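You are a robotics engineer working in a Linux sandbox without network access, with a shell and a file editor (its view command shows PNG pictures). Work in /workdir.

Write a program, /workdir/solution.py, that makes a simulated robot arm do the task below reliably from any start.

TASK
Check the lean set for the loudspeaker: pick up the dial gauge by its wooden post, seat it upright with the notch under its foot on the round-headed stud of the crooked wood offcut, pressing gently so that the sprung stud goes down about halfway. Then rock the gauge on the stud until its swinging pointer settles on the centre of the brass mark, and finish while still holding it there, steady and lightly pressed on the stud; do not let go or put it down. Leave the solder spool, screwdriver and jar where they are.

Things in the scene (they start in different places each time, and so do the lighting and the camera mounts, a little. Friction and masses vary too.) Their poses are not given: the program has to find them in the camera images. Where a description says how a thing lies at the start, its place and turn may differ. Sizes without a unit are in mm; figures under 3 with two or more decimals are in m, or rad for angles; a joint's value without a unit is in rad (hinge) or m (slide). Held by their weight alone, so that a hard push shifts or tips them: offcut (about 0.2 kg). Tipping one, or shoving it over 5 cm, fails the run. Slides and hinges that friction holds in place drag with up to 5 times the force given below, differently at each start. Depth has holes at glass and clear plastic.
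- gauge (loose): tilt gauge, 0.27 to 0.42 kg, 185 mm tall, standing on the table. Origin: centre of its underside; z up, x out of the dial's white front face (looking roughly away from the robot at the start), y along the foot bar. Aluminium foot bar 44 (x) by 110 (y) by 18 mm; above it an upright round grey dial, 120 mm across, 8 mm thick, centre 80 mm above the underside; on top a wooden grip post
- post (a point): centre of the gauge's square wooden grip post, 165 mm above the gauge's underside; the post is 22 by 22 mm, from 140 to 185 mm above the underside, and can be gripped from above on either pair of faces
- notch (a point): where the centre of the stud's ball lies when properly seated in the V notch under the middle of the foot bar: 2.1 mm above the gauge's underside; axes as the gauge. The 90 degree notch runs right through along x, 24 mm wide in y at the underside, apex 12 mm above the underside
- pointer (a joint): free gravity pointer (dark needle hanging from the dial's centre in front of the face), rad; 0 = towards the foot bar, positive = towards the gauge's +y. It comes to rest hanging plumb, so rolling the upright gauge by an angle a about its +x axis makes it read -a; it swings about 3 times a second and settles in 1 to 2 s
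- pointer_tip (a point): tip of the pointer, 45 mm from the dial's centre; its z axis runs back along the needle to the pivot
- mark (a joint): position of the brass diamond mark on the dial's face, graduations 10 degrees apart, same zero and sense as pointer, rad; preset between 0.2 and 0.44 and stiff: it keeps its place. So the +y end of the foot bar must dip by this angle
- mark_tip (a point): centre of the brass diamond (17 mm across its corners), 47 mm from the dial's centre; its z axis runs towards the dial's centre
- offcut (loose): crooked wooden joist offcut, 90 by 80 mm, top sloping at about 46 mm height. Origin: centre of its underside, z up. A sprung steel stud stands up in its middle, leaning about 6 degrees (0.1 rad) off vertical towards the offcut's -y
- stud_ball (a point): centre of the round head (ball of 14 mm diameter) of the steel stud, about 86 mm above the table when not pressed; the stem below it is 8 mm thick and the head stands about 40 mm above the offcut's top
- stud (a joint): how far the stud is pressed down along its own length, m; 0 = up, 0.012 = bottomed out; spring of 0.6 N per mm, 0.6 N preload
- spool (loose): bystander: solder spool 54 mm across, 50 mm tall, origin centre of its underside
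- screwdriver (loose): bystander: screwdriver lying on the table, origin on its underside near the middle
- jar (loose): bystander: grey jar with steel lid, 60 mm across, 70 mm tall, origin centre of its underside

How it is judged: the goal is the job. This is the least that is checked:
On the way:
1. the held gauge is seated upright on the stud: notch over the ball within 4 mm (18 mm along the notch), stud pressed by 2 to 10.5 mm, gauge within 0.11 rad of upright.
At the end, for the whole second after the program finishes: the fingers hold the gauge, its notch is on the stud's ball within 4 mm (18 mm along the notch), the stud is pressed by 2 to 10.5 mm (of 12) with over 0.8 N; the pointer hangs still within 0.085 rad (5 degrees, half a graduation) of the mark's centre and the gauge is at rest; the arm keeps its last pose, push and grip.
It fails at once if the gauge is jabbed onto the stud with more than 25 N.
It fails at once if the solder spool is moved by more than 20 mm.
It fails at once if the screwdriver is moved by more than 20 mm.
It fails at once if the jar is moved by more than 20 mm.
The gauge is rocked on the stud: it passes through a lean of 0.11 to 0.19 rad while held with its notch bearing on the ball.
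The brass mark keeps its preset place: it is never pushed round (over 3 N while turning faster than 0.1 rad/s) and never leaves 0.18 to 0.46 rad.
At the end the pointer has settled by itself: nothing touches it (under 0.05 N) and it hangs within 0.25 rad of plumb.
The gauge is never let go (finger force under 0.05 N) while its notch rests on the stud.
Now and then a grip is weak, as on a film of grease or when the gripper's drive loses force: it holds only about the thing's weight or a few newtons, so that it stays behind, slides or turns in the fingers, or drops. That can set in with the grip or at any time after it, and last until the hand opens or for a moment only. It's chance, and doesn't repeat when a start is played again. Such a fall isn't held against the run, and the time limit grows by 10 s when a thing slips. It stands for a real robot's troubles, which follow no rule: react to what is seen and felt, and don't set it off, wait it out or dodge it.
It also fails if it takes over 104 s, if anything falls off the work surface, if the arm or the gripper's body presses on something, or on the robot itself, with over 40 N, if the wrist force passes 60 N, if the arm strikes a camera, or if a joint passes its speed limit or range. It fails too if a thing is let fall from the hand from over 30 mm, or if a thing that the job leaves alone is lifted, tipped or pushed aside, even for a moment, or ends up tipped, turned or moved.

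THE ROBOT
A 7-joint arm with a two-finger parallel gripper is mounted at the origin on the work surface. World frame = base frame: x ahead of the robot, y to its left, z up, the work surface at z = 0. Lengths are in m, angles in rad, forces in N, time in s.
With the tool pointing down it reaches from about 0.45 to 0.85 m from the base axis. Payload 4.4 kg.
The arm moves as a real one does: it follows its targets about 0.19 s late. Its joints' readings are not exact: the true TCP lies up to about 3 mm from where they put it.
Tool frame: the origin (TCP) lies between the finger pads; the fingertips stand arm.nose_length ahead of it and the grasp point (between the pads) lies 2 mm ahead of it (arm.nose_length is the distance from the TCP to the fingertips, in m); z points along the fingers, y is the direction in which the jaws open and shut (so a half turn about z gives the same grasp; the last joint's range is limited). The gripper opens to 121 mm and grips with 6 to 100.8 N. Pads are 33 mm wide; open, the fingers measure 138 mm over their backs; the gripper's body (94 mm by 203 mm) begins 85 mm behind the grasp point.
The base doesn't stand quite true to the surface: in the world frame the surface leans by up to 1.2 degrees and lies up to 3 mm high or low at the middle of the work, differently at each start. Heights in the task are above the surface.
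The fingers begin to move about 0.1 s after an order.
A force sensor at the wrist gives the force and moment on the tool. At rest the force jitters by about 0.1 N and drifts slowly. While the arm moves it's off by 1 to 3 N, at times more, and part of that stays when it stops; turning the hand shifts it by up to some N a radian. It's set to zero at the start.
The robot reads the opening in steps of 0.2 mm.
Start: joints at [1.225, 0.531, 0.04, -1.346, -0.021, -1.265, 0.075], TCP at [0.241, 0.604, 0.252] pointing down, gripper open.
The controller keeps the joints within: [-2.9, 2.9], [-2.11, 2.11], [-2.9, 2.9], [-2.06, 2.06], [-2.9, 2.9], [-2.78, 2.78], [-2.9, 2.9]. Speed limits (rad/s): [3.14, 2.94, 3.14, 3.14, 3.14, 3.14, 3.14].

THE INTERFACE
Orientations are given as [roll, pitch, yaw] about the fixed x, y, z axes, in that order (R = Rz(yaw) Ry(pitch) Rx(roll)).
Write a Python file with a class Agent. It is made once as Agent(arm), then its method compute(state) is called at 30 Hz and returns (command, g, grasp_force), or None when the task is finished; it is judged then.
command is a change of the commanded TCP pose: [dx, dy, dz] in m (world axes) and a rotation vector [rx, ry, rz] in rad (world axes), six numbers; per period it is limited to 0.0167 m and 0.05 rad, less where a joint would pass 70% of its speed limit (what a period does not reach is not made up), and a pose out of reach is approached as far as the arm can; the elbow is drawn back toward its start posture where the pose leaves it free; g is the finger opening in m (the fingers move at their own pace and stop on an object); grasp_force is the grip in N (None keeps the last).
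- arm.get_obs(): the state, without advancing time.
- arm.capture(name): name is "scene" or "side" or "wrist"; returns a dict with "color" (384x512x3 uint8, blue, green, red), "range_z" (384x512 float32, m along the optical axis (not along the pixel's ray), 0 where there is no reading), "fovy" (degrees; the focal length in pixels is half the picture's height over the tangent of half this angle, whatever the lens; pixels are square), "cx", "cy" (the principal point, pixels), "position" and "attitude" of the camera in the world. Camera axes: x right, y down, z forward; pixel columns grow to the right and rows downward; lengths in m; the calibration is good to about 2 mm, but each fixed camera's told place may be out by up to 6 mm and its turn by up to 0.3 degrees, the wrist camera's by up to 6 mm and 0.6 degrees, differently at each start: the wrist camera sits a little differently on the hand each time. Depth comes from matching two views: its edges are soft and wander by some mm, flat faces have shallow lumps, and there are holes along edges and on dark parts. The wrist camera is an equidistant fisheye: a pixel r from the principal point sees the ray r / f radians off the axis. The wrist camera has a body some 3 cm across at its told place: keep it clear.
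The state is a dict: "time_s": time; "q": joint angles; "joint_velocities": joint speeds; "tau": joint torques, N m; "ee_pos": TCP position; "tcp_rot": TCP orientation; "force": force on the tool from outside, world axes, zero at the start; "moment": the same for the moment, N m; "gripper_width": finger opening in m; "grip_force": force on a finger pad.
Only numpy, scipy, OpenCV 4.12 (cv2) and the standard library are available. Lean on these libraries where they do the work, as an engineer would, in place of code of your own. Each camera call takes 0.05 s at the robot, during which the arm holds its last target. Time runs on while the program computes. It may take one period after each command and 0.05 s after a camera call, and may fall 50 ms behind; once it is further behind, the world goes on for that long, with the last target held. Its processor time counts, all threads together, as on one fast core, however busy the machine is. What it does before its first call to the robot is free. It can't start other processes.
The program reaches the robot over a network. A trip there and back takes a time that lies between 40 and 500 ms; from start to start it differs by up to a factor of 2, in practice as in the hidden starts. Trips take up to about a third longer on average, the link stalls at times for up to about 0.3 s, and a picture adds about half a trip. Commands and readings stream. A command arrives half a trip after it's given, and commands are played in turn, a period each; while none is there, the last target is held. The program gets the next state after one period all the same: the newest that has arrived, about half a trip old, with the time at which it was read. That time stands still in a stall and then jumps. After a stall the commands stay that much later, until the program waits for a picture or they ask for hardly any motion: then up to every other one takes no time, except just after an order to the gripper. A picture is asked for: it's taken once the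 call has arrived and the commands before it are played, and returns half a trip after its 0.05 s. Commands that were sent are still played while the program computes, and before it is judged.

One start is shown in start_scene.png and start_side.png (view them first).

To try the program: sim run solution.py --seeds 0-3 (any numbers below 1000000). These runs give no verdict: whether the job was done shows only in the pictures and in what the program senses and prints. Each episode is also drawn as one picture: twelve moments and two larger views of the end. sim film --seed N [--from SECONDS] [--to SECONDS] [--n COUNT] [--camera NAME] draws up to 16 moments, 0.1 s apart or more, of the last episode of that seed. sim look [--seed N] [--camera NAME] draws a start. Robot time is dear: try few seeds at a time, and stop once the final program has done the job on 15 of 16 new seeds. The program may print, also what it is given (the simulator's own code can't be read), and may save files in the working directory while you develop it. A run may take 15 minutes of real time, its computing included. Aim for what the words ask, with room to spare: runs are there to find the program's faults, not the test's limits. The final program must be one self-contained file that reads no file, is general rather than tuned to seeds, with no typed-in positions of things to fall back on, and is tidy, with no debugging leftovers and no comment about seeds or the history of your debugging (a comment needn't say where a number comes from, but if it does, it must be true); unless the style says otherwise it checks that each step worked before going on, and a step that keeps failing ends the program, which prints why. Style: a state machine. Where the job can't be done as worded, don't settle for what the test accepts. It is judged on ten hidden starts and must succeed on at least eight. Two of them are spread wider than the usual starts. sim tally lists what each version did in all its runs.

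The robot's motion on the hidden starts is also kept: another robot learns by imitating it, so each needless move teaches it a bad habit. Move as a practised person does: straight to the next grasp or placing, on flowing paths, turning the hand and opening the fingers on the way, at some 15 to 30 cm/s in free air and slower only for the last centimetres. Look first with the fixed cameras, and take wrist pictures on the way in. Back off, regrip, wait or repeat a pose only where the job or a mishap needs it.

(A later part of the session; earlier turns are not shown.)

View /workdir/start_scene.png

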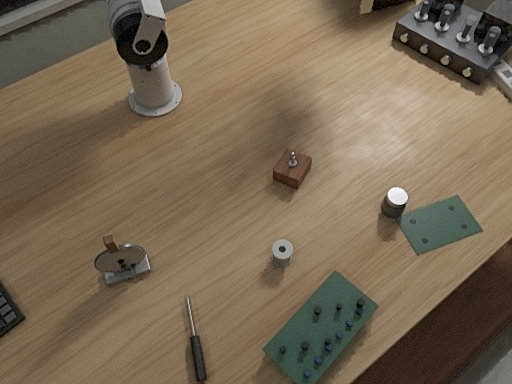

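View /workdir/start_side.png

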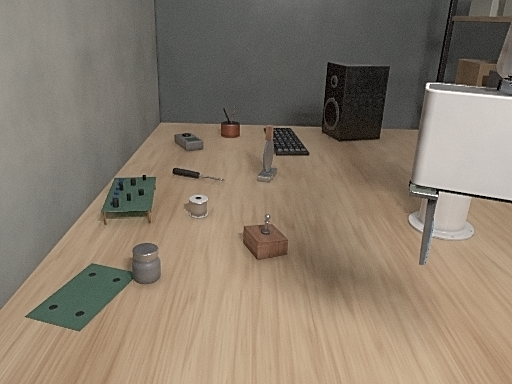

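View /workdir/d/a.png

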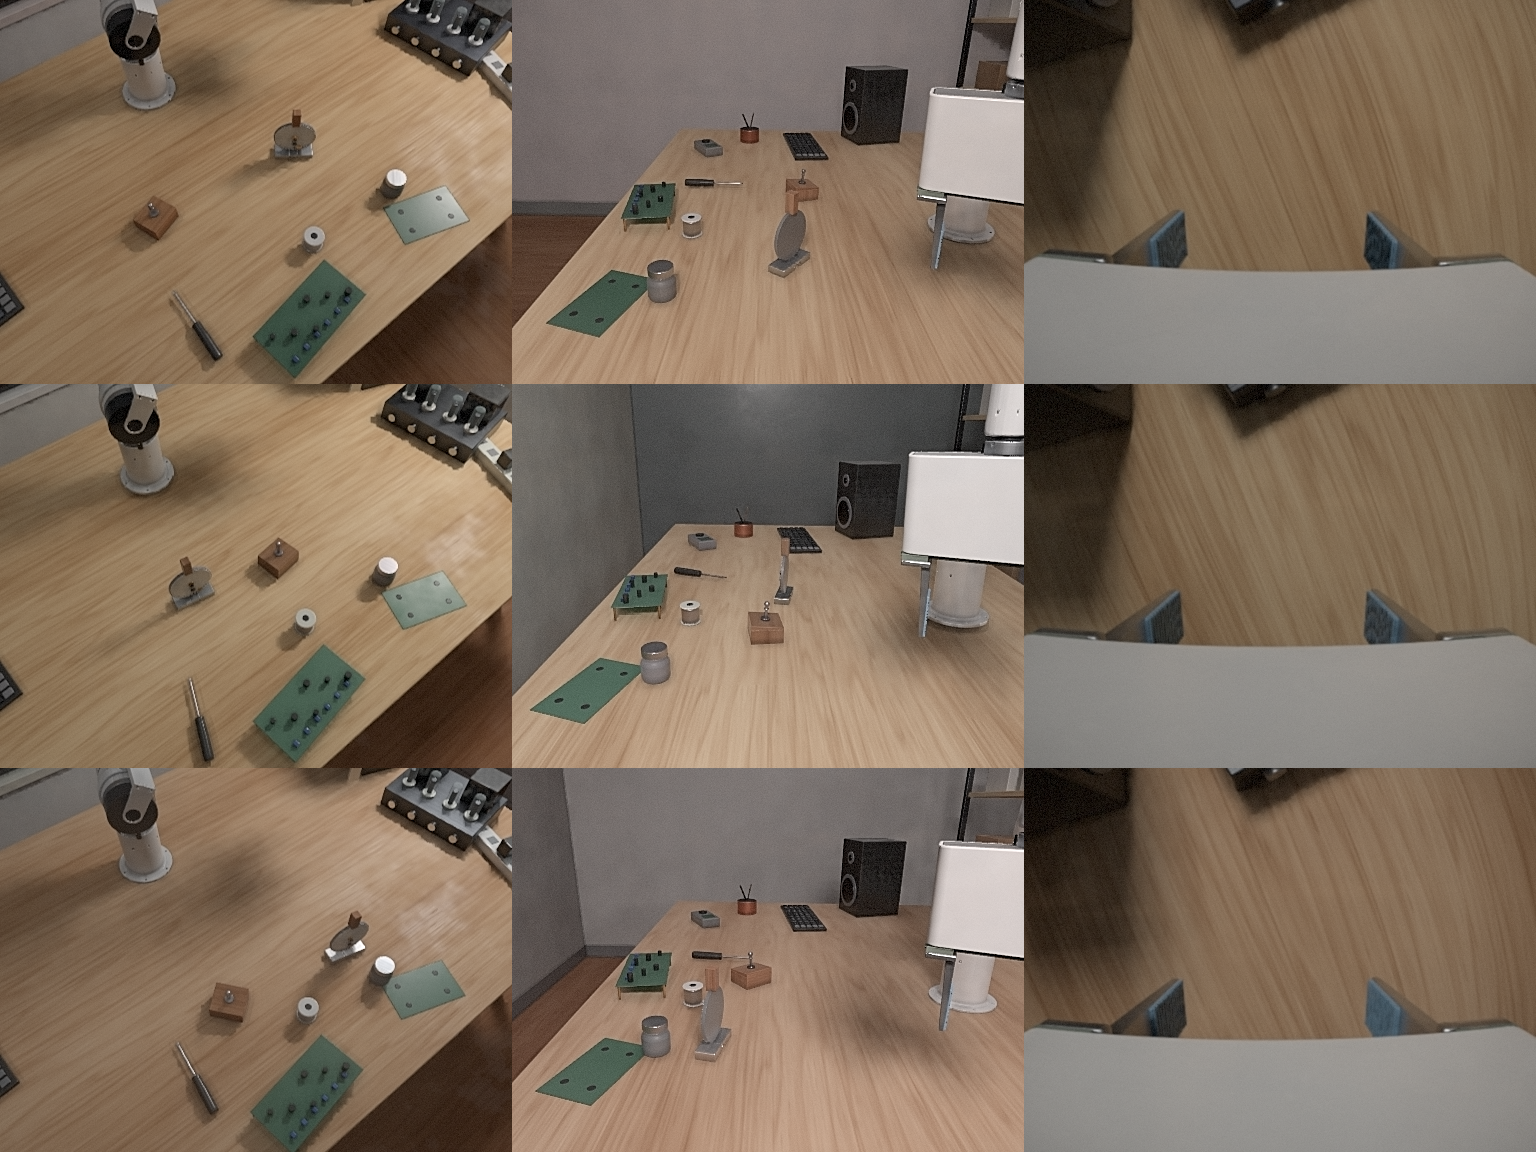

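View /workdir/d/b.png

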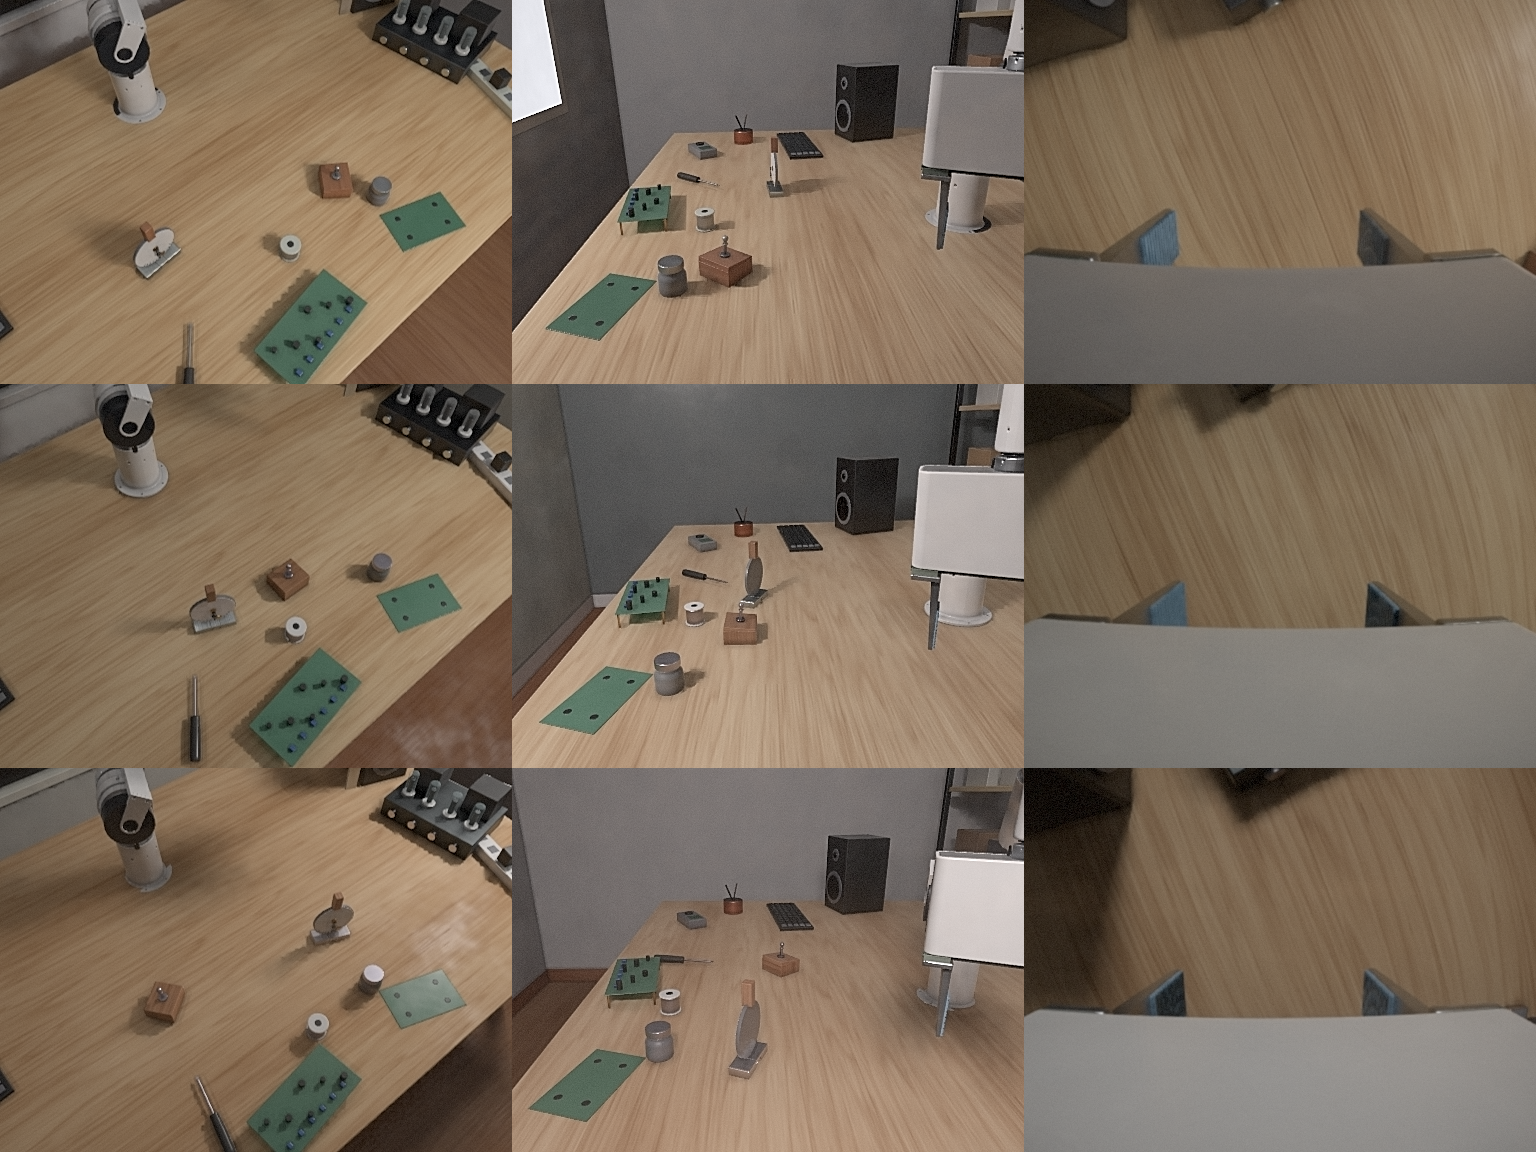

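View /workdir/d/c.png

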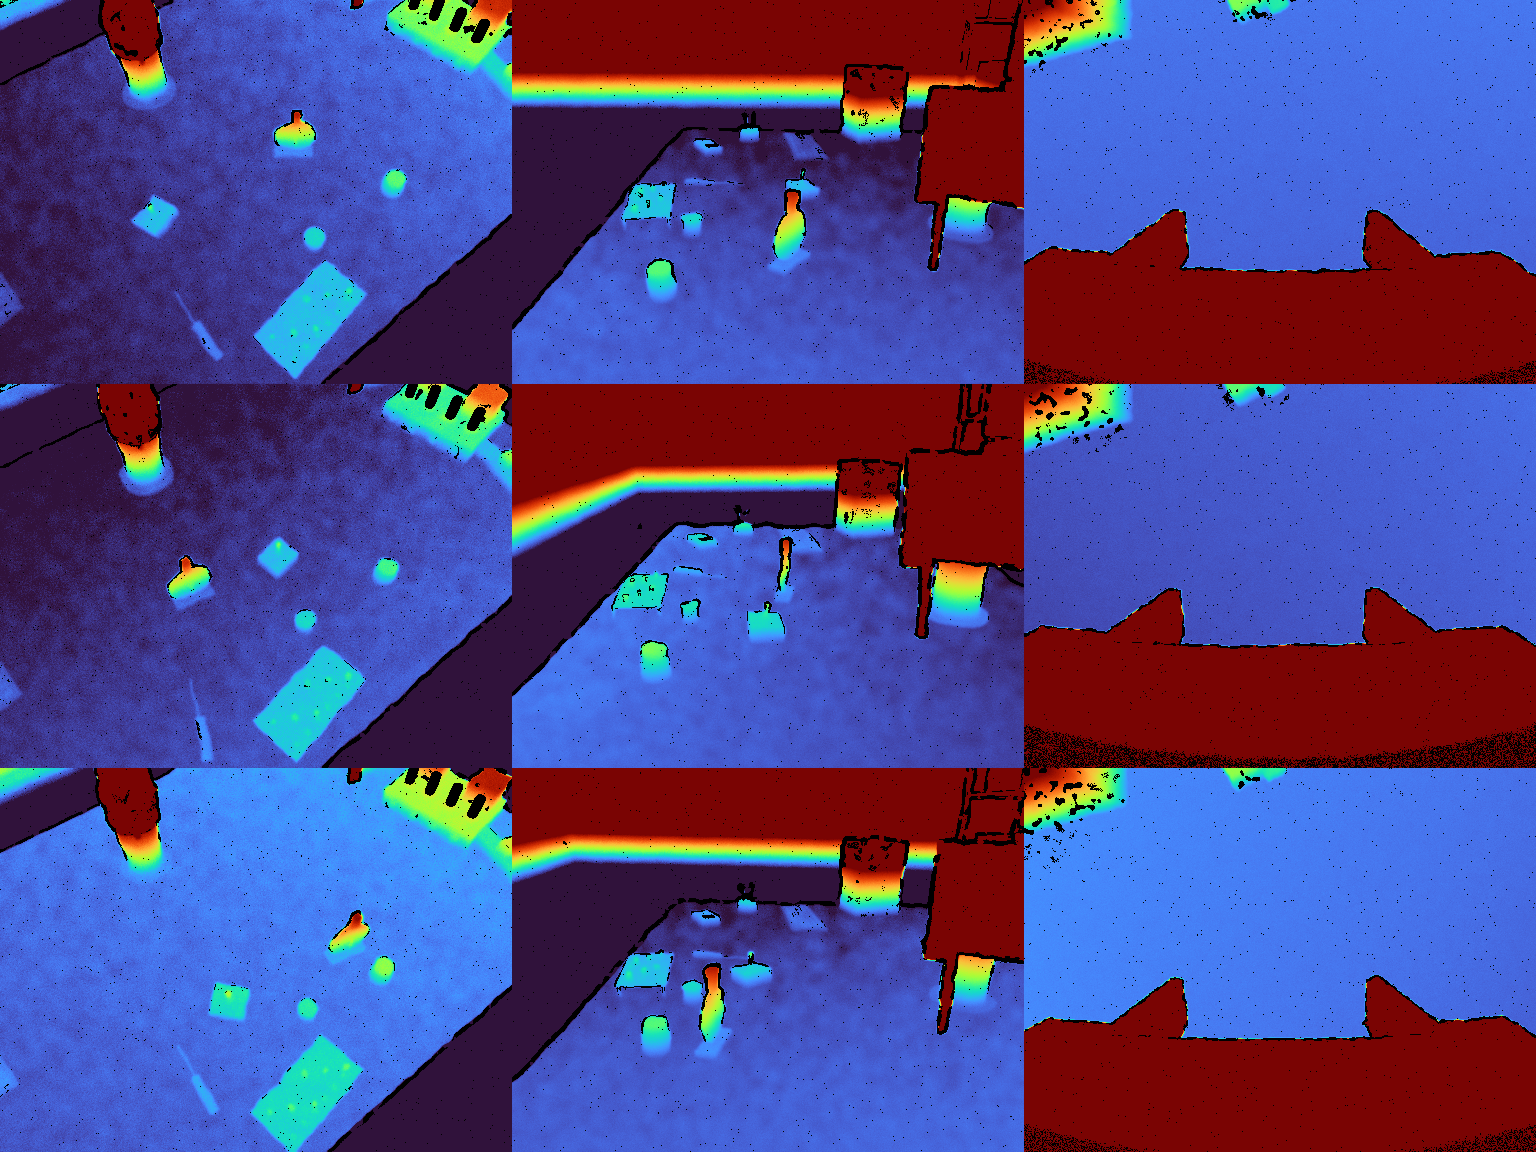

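```bash
cd /workdir; cat > v2.py <<'E'
import pickle, numpy as np, cv2
g=[(294,137),(190,202),(348,170),(157,250),(212,226),(332,152)]
o=[(156,216),(278,173),(229,233),(335,179),(288,195),(164,233)]
r1=[];r2=[]
for i in range(6):
    d=pickle.load(open(f'd/p{i}.pkl','rb'))
    c=d['scene']['color']
    for L,r in((g,r1),(o,r2)):
        x,y=L[i]; r.append(cv2.resize(c[y-32:y+32,x-32:x+32],None,fx=8,fy=8,interpolation=cv2.INTER_CUBIC))
cv2.imwrite('d/a.png',np.vstack([np.hstack(r1[:3]),np.hstack(r1[3:]),np.hstack(r2[:3])]))
from scipy.spatial.transform import Rotation as R
st=d['st'];Rt=R.from_euler('xyz',st['tcp_rot']).as_matrix();w=d['wrist']
print(Rt.T@(w['position']-st['ee_pos']));print(Rt.T@R.from_euler('xyz',w['attitude']).as_matrix());print(Rt)
E
python3 v2.py
```

View /workdir/d/a.png

```text
[ 0.06908676  0.00576937 -0.19846575]
[[-4.54154633e-05 -9.76834163e-01 -2.13997702e-01]
 [ 9.99999871e-01  6.40998440e-05 -5.04820257e-04]
 [ 5.06842893e-04 -2.13997697e-01  9.76834033e-01]]
[[ 3.70588548e-01  9.28796945e-01 -6.02373534e-04]
 [ 9.28796130e-01 -3.70589024e-01 -1.23477020e-03]
 [-1.37008381e-03 -1.01890510e-04 -9.99999056e-01]]
```

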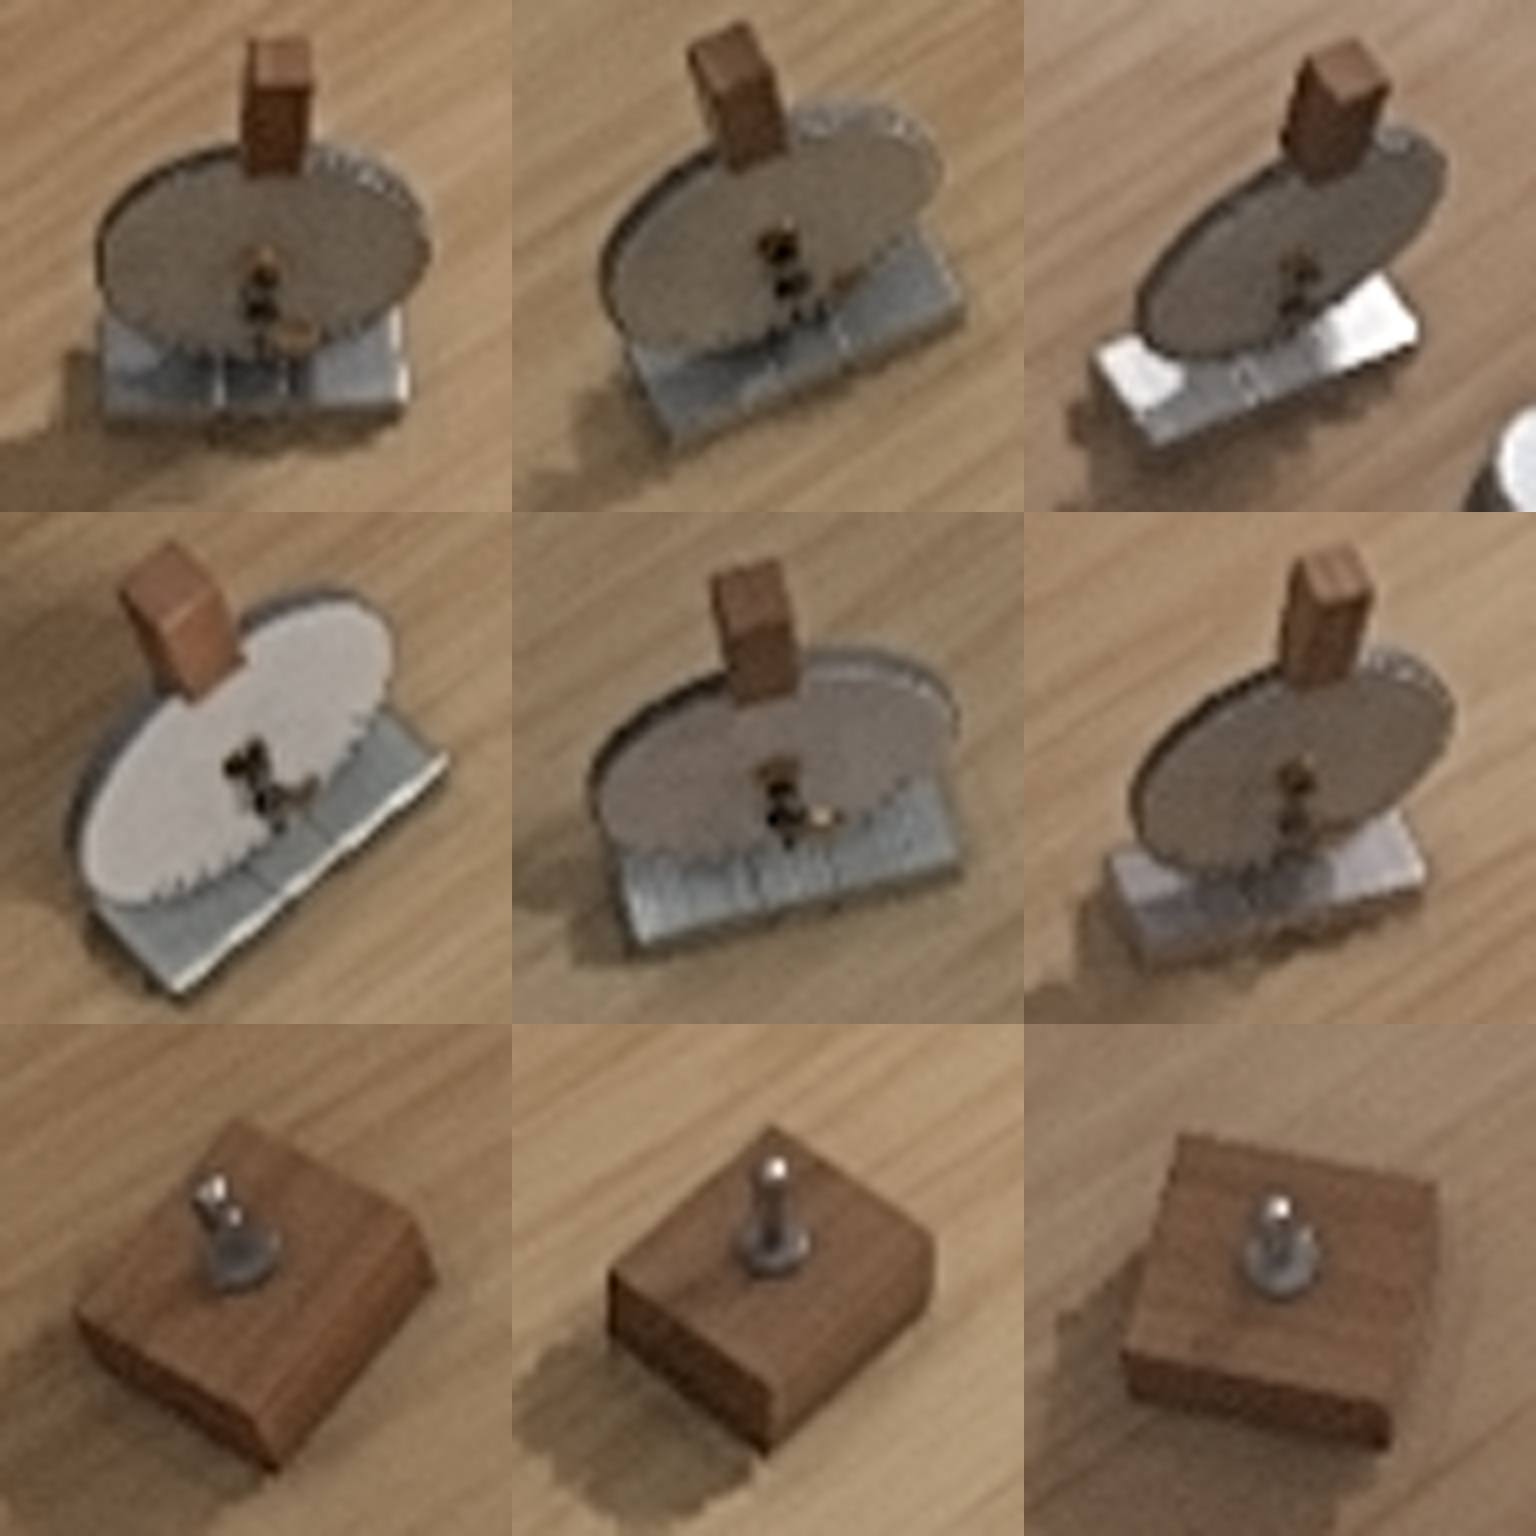

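```bash
cd /workdir; cat > per.py <<'E'
import numpy as np, cv2
from scipy.spatial.transform import Rotation as Rot
from scipy.optimize import least_squares
from scipy import ndimage
def cloud(c,fish=False):
    f=192/np.tan(np.radians(c['fovy'])/2)
    u,v=np.meshgrid(np.arange(512),np.arange(384))
    x=(u-c['cx'])/f;y=(v-c['cy'])/f
    if fish:
        r=np.hypot(x,y)+1e-9;x=x*np.tan(r)/r;y=y*np.tan(r)/r
    z=c['range_z'];P=np.dstack([x*z,y*z,z])
    return P@Rot.from_euler('xyz',c['attitude']).as_matrix().T+c['position']
def plane(P):
    P=P[(abs(P[:,2])<.03)]
    A=np.c_[P[:,:2],np.ones(len(P))];k=np.ones(len(P),bool)
    for t in(.012,.006,.004,.003):
        c=np.linalg.lstsq(A[k],P[k,2],rcond=None)[0];k=abs(A@c-P[:,2])<t
    return c
def pts(c):
    P=cloud(c);z=c['range_z'];K=np.ones((3,3),'u1')
    ok=(z>0)&(P[...,0]>.25)&(P[...,0]<.95)&(abs(P[...,1])<.55)
    pl=plane(P[ok][::7])
    h=P[...,2]-P[...,:2]@pl[:2]-pl[2]
    ok&=(h>.01)&(h<.21)
    return np.c_[P[ok][:,:2],h[ok]],c['color'][ok],pl
E
cat > v3.py <<'E'
from per import *
import pickle
ims=[]
for i in range(6):
    d=pickle.load(open(f'd/p{i}.pkl','rb'))
    im=np.zeros((700,1100,3),'u1');im2=im.copy()
    for n,I in(('scene',im),('side',im2)):
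        P,C,pl=pts(d[n]);print(i,n,pl.round(4))
        col=cv2.applyColorMap((P[:,2]/.2*255).clip(0,255).astype('u1'),cv2.COLORMAP_TURBO)[:,0]
        for k in np.argsort(P[:,2]): cv2.circle(I,(int((P[k,1]+.55)*1000),int((P[k,0]-.25)*1000)),1,col[k].tolist(),-1)
    ims.append(np.hstack([im[100:600,100:1000],im2[100:600,100:1000]]))
cv2.imwrite('d/a.png',np.vstack(ims[:4]))
E
python3 v3.py
```

View /workdir/d/a.png

```text
0 scene [ 0.0042  0.0191 -0.0085]
0 side [ 0.009   0.0167 -0.0106]
1 scene [ 0.0221  0.0039 -0.0192]
1 side [ 0.0213  0.0009 -0.0091]
2 scene [-0.0044  0.015   0.0132]
2 side [-0.0046  0.0139  0.0003]
3 scene [-0.0153  0.0022  0.0061]
3 side [-0.0178 -0.0018  0.0066]
4 scene [-0.0028  0.0159  0.0014]
4 side [ 0.0007  0.0198 -0.0047]
5 scene [-0.0133 -0.0027  0.0184]
5 side [-0.0131 -0.0003  0.0024]
```

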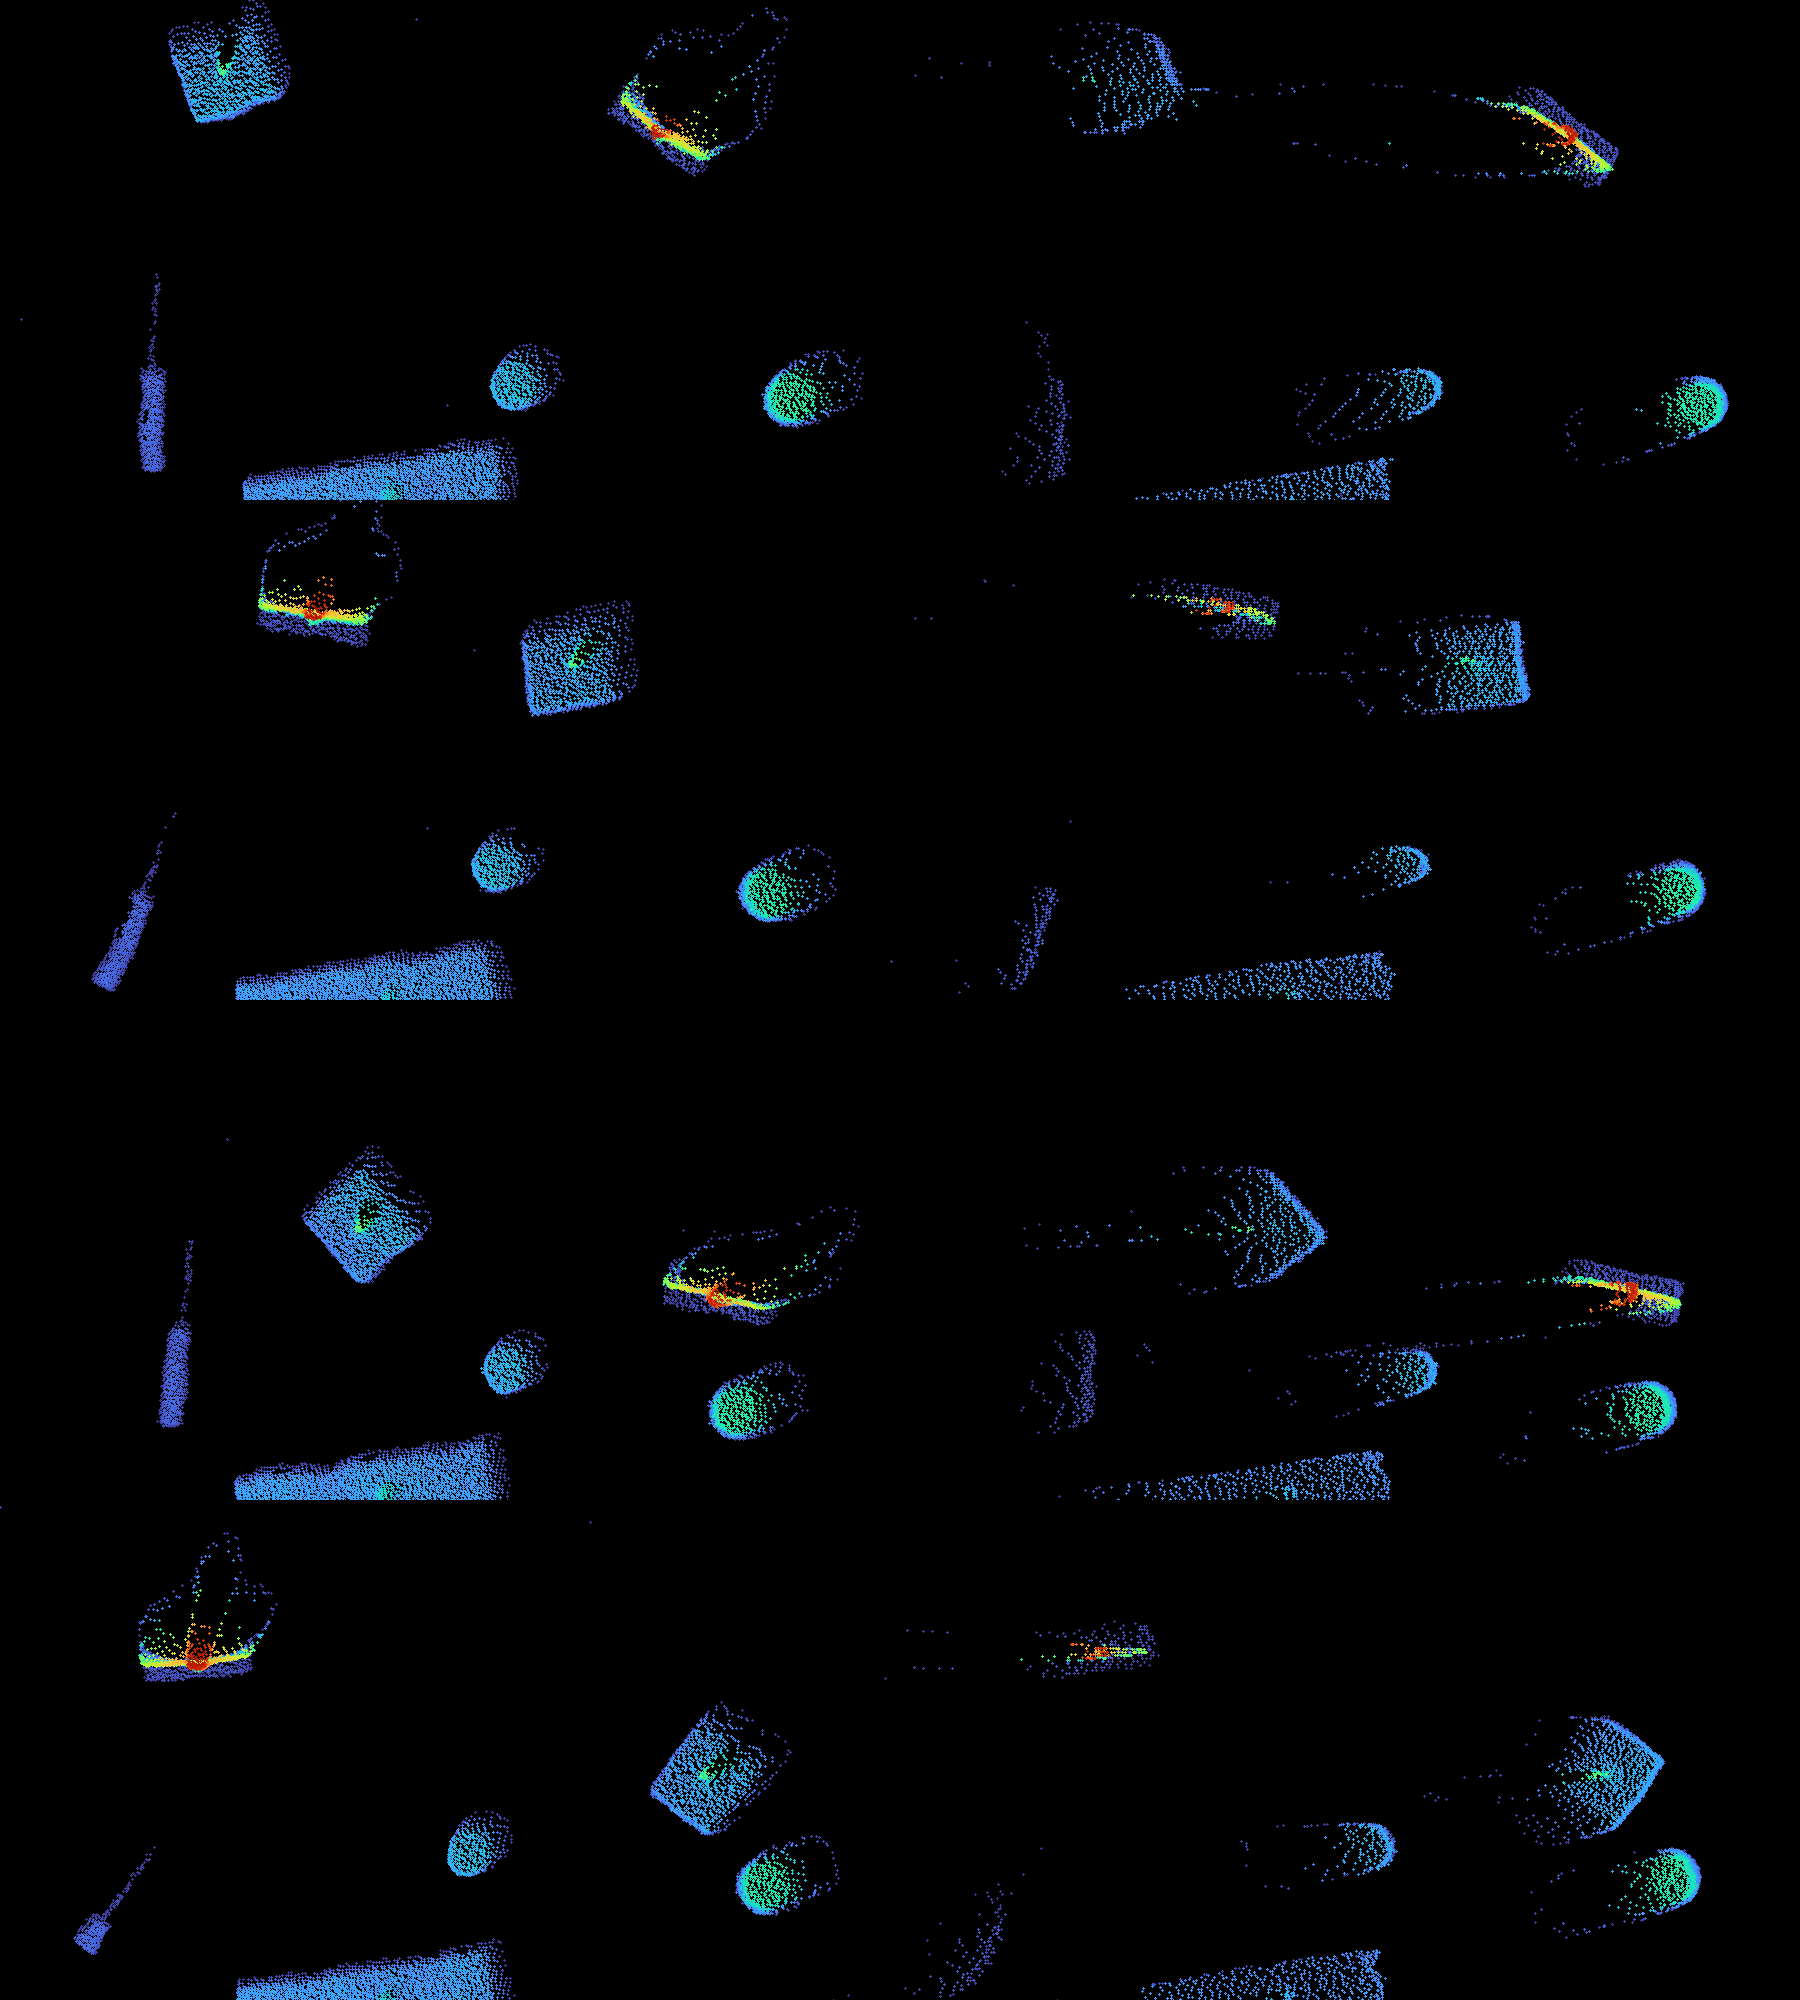

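```bash
cd /workdir; cat >> per.py <<'E'
def densest(xy,size):
    lo=xy.min(0)-size;ij=((xy-lo)/.004).astype(int)
    H=np.zeros(ij.max(0)+30,'f4');np.add.at(H,tuple(ij.T),1)
    H=ndimage.gaussian_filter(H,size/.004/2)
    c=lo+(np.array(np.unravel_index(H.argmax(),H.shape))+.5)*.004
    return c
def coarse(cs):
    L=[pts(c) for c in cs];P=np.vstack([l[0] for l in L]);C=np.vstack([l[1] for l in L]).astype(float)
    k=(P[:,2]>.15)&(P[:,2]<.195)&(C[:,2]>1.25*C[:,0])
    post=densest(P[k,:2],.02)
    D=P[(P[:,2]>.04)&(P[:,2]<.135)&(np.linalg.norm(P[:,:2]-post,axis=1)<.065)][:,:2]-post
    best=max(((np.exp(-((D@[np.cos(a),np.sin(a)]-o)/.004)**2).sum(),a) for a in np.arange(-1.56,1.57,.02) for o in(-.008,-.004,0,.004,.008)))
    P,C=L[0][0],L[0][1].astype(float)
    k=(P[:,2]>.032)&(P[:,2]<.06)&(C[:,2]>1.25*C[:,1])&(np.linalg.norm(P[:,:2]-post,axis=1)>.07)
    o=densest(P[k,:2],.06)
    return post,best[1],o,np.mean([l[2] for l in L],0)
E
python3 -c "
from per import *
import pickle
for i in range(6):
    d=pickle.load(open(f'd/p{i}.pkl','rb'));print(coarse([d['scene'],d['side']]))
"
cat per.py > ex1.py; cat >> ex1.py <<'E'
import pickle,os
def down(yaw,pitch=0): return Rot.from_euler('z',yaw)*Rot.from_euler('y',pitch)*Rot.from_euler('x',np.pi)
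class Agent:
    def __init__(s,arm):
        s.arm=arm;s.gen=s.run();s.g=.121;s.f=60;s.log=[];s.pics={}
    def compute(s,st):
        s.st=st
        try: c=next(s.gen)
        except StopIteration:
            i=0
            while os.path.exists(f'd/e{i}.pkl'): i+=1
            pickle.dump((s.log,s.pics),open(f'd/e{i}.pkl','wb'));return None
        s.log.append((st,s.p.copy(),s.R.as_rotvec(),s.g))
        return c,s.g,s.f
    def to(s,p,R):
        c=np.r_[p-s.p,(R*s.R.inv()).as_rotvec()];s.p=p;s.R=R;return c
    def move(s,p,R,T):
        p0,R0=s.p,s.R;n=int(T*30);rv=(R*R0.inv()).as_rotvec()
        for i in range(1,n+1):
            u=i/n;u=u*u*(3-2*u);yield s.to(p0+(p-p0)*u,Rot.from_rotvec(rv*u)*R0)
    def wait(s,T):
        for i in range(int(T*30)): yield np.zeros(6)
    def cap(s,k,n='wrist'):
        c=s.arm.capture(n);c['st']=s.arm.get_obs();c['cmd']=(s.p,s.R.as_rotvec());s.pics[k]=c;return c
    def run(s):
        s.p=s.st['ee_pos'].copy();s.R=Rot.from_euler('xyz',s.st['tcp_rot'])
        post,yaw,o,pl=coarse([s.cap('scene','scene'),s.cap('side','side')]);print(post,yaw,o)
        s.pics['est']=(post,yaw,o,pl)
        ex=np.array([np.cos(yaw),np.sin(yaw),0]);R=down(yaw);s.g=.06
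        yield from s.move(np.r_[post,.25]+ex*.04,down(yaw,.25),3.)
        s.cap('a0');yield from s.wait(.3);s.cap('a')
        yield from s.move(np.r_[post,.225],R,1.)
        s.cap('b0');yield from s.wait(.3);s.cap('b')
        yield from s.move(np.r_[post,.167],R,.8)
        yield from s.wait(.3);s.cap('c')
        s.g=0;yield from s.wait(1.2);s.cap('d')
        yield from s.move(np.r_[post,.28],R,1.)
        yield from s.move(np.r_[o,.28]-ex*.045,R,1.8)
        s.cap('e0');yield from s.wait(.5);s.cap('e')
        yield from s.move(np.r_[o,.28],R,.6)
        yield from s.wait(.5);s.cap('f')
        yield from s.move(np.r_[o,.243],R,2.5)
        yield from s.wait(.8);s.cap('g')
        n=s.p-[0,0,.165];p0=s.p
        for i in range(1,61):
            u=i/60;u=u*u*(3-2*u);Q=Rot.from_rotvec(-ex*.32*u);yield s.to(n+Q.apply(p0-n),Q*R)
        yield from s.wait(1.2);s.cap('h');s.cap('hs','scene')
E
sim run ex1.py --seeds 0-2
```

```text
(array([0.48442959, 0.21761076]), np.float64(-0.6399999999999992), array([ 0.4371641 , -0.22792412]), array([ 0.00662057,  0.01791254, -0.00956807]))
(array([ 0.46339594, -0.13560512]), np.float64(-0.1399999999999988), array([0.52680938, 0.1115413 ]), array([ 0.02166308,  0.00235939, -0.01416586]))
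(array([0.64154548, 0.280739  ]), np.float64(-0.19999999999999885), array([ 0.58114914, -0.0930896 ]), array([-0.00449337,  0.01445235,  0.00673264]))
(array([ 0.5106708 , -0.25205199]), np.float64(0.0800000000000014), array([0.63686941, 0.24918806]), array([-0.01656531,  0.00019712,  0.00633597]))
(array([ 0.56321054, -0.12217137]), np.float64(-0.359999999999999), array([0.60128434, 0.10255584]), array([-0.00106751,  0.01786844, -0.00166394]))
(array([0.55825359, 0.30666265]), np.float64(-0.359999999999999), array([ 0.46703001, -0.20561735]), array([-0.01323827, -0.00150077,  0.0104152 ]))
seed 0: ran (28.47 s, 0.05 s of it while the program computed)
  peaks (forces smoothed over 0.04 s; joint_speed as a share of its limit): {'wrist_N': 4.85, 'joint_speed': 0.23}
  printed:
    [0.64154548 0.280739  ] -0.19999999999999885 [ 0.58114914 -0.0930896 ]
seed 1: ran (30.03 s)
  peaks (forces smoothed over 0.04 s; joint_speed as a share of its limit): {'wrist_N': 1.96, 'joint_speed': 0.26}
  printed:
    [ 0.5106708  -0.25205199] 0.0800000000000014 [0.63686941 0.24918806]
seed 2: ran (27.33 s)
  peaks (forces smoothed over 0.04 s; joint_speed as a share of its limit): {'wrist_N': 4.97, 'joint_speed': 0.26}
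  printed:
    [0.48442959 0.21761076] -0.6399999999999992 [ 0.4371641  -0.22792412]
seed 0 drawn, picture: /workdir/pics/film_9_0.png
seed 1 drawn, picture: /workdir/pics/film_9_1.png
seed 2 drawn, picture: /workdir/pics/film_9_2.png
3 run
```

View /workdir/pics/film_9_1.png

```bash
cd /workdir; cat > v4.py <<'E'
import pickle, numpy as np, cv2
rows=[]
for k in ['a','b','d','e','h']:
    rows.append(np.hstack([pickle.load(open(f'd/e{i}.pkl','rb'))[1][k]['color'] for i in range(3)]))
cv2.imwrite('d/a.png',np.vstack(rows))
E
python3 v4.py; python3 -c "import matplotlib"
```

View /workdir/d/a.png

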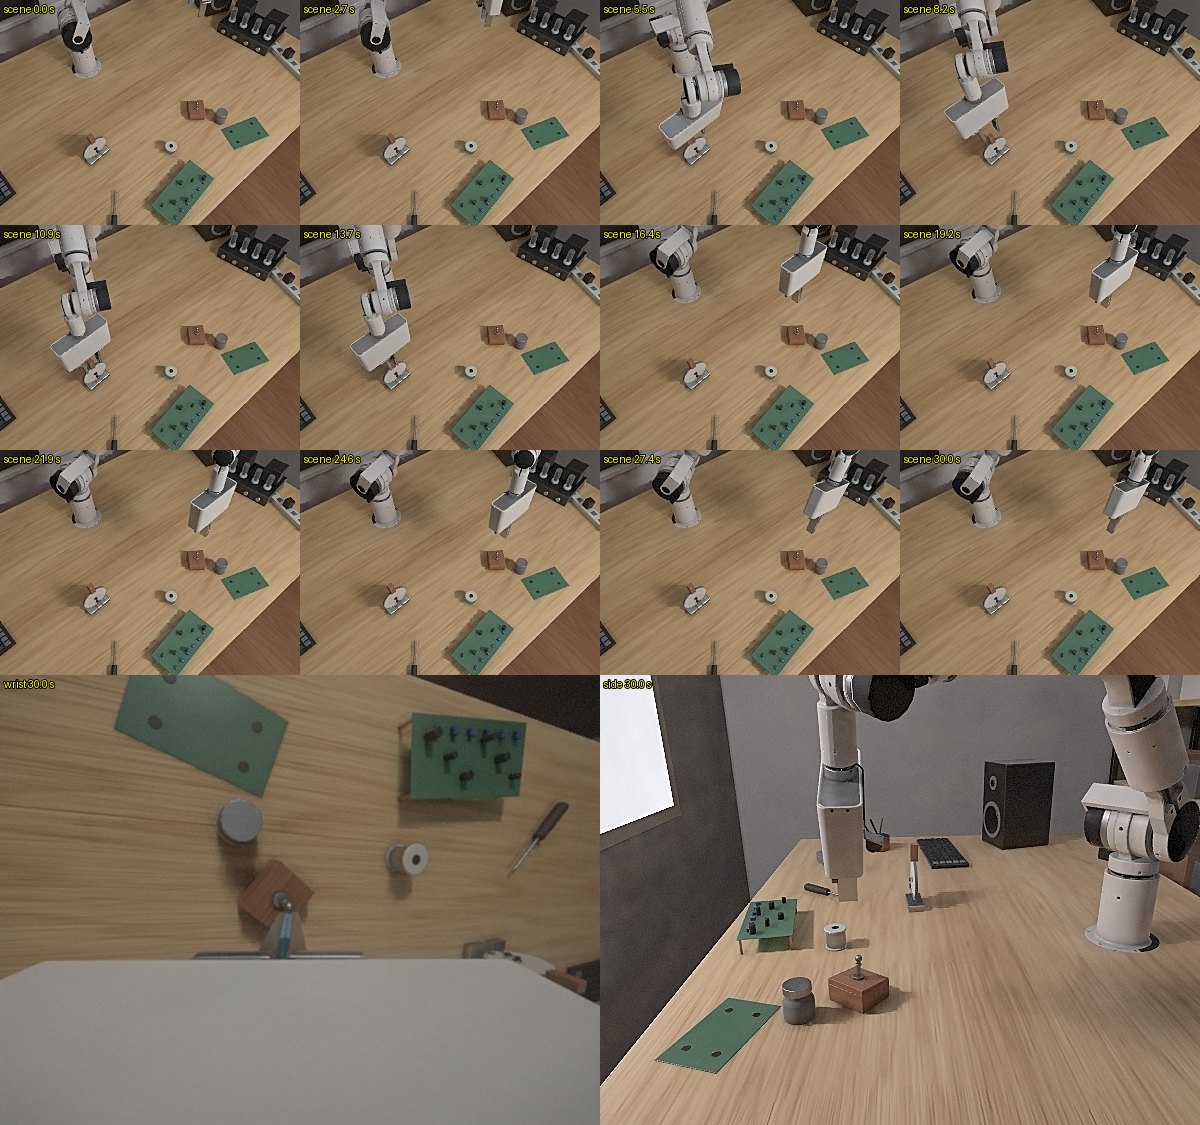

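```text
Traceback (most recent call last):
  File "<string>", line 1, in <module>
    import matplotlib
ModuleNotFoundError: No module named 'matplotlib'
```

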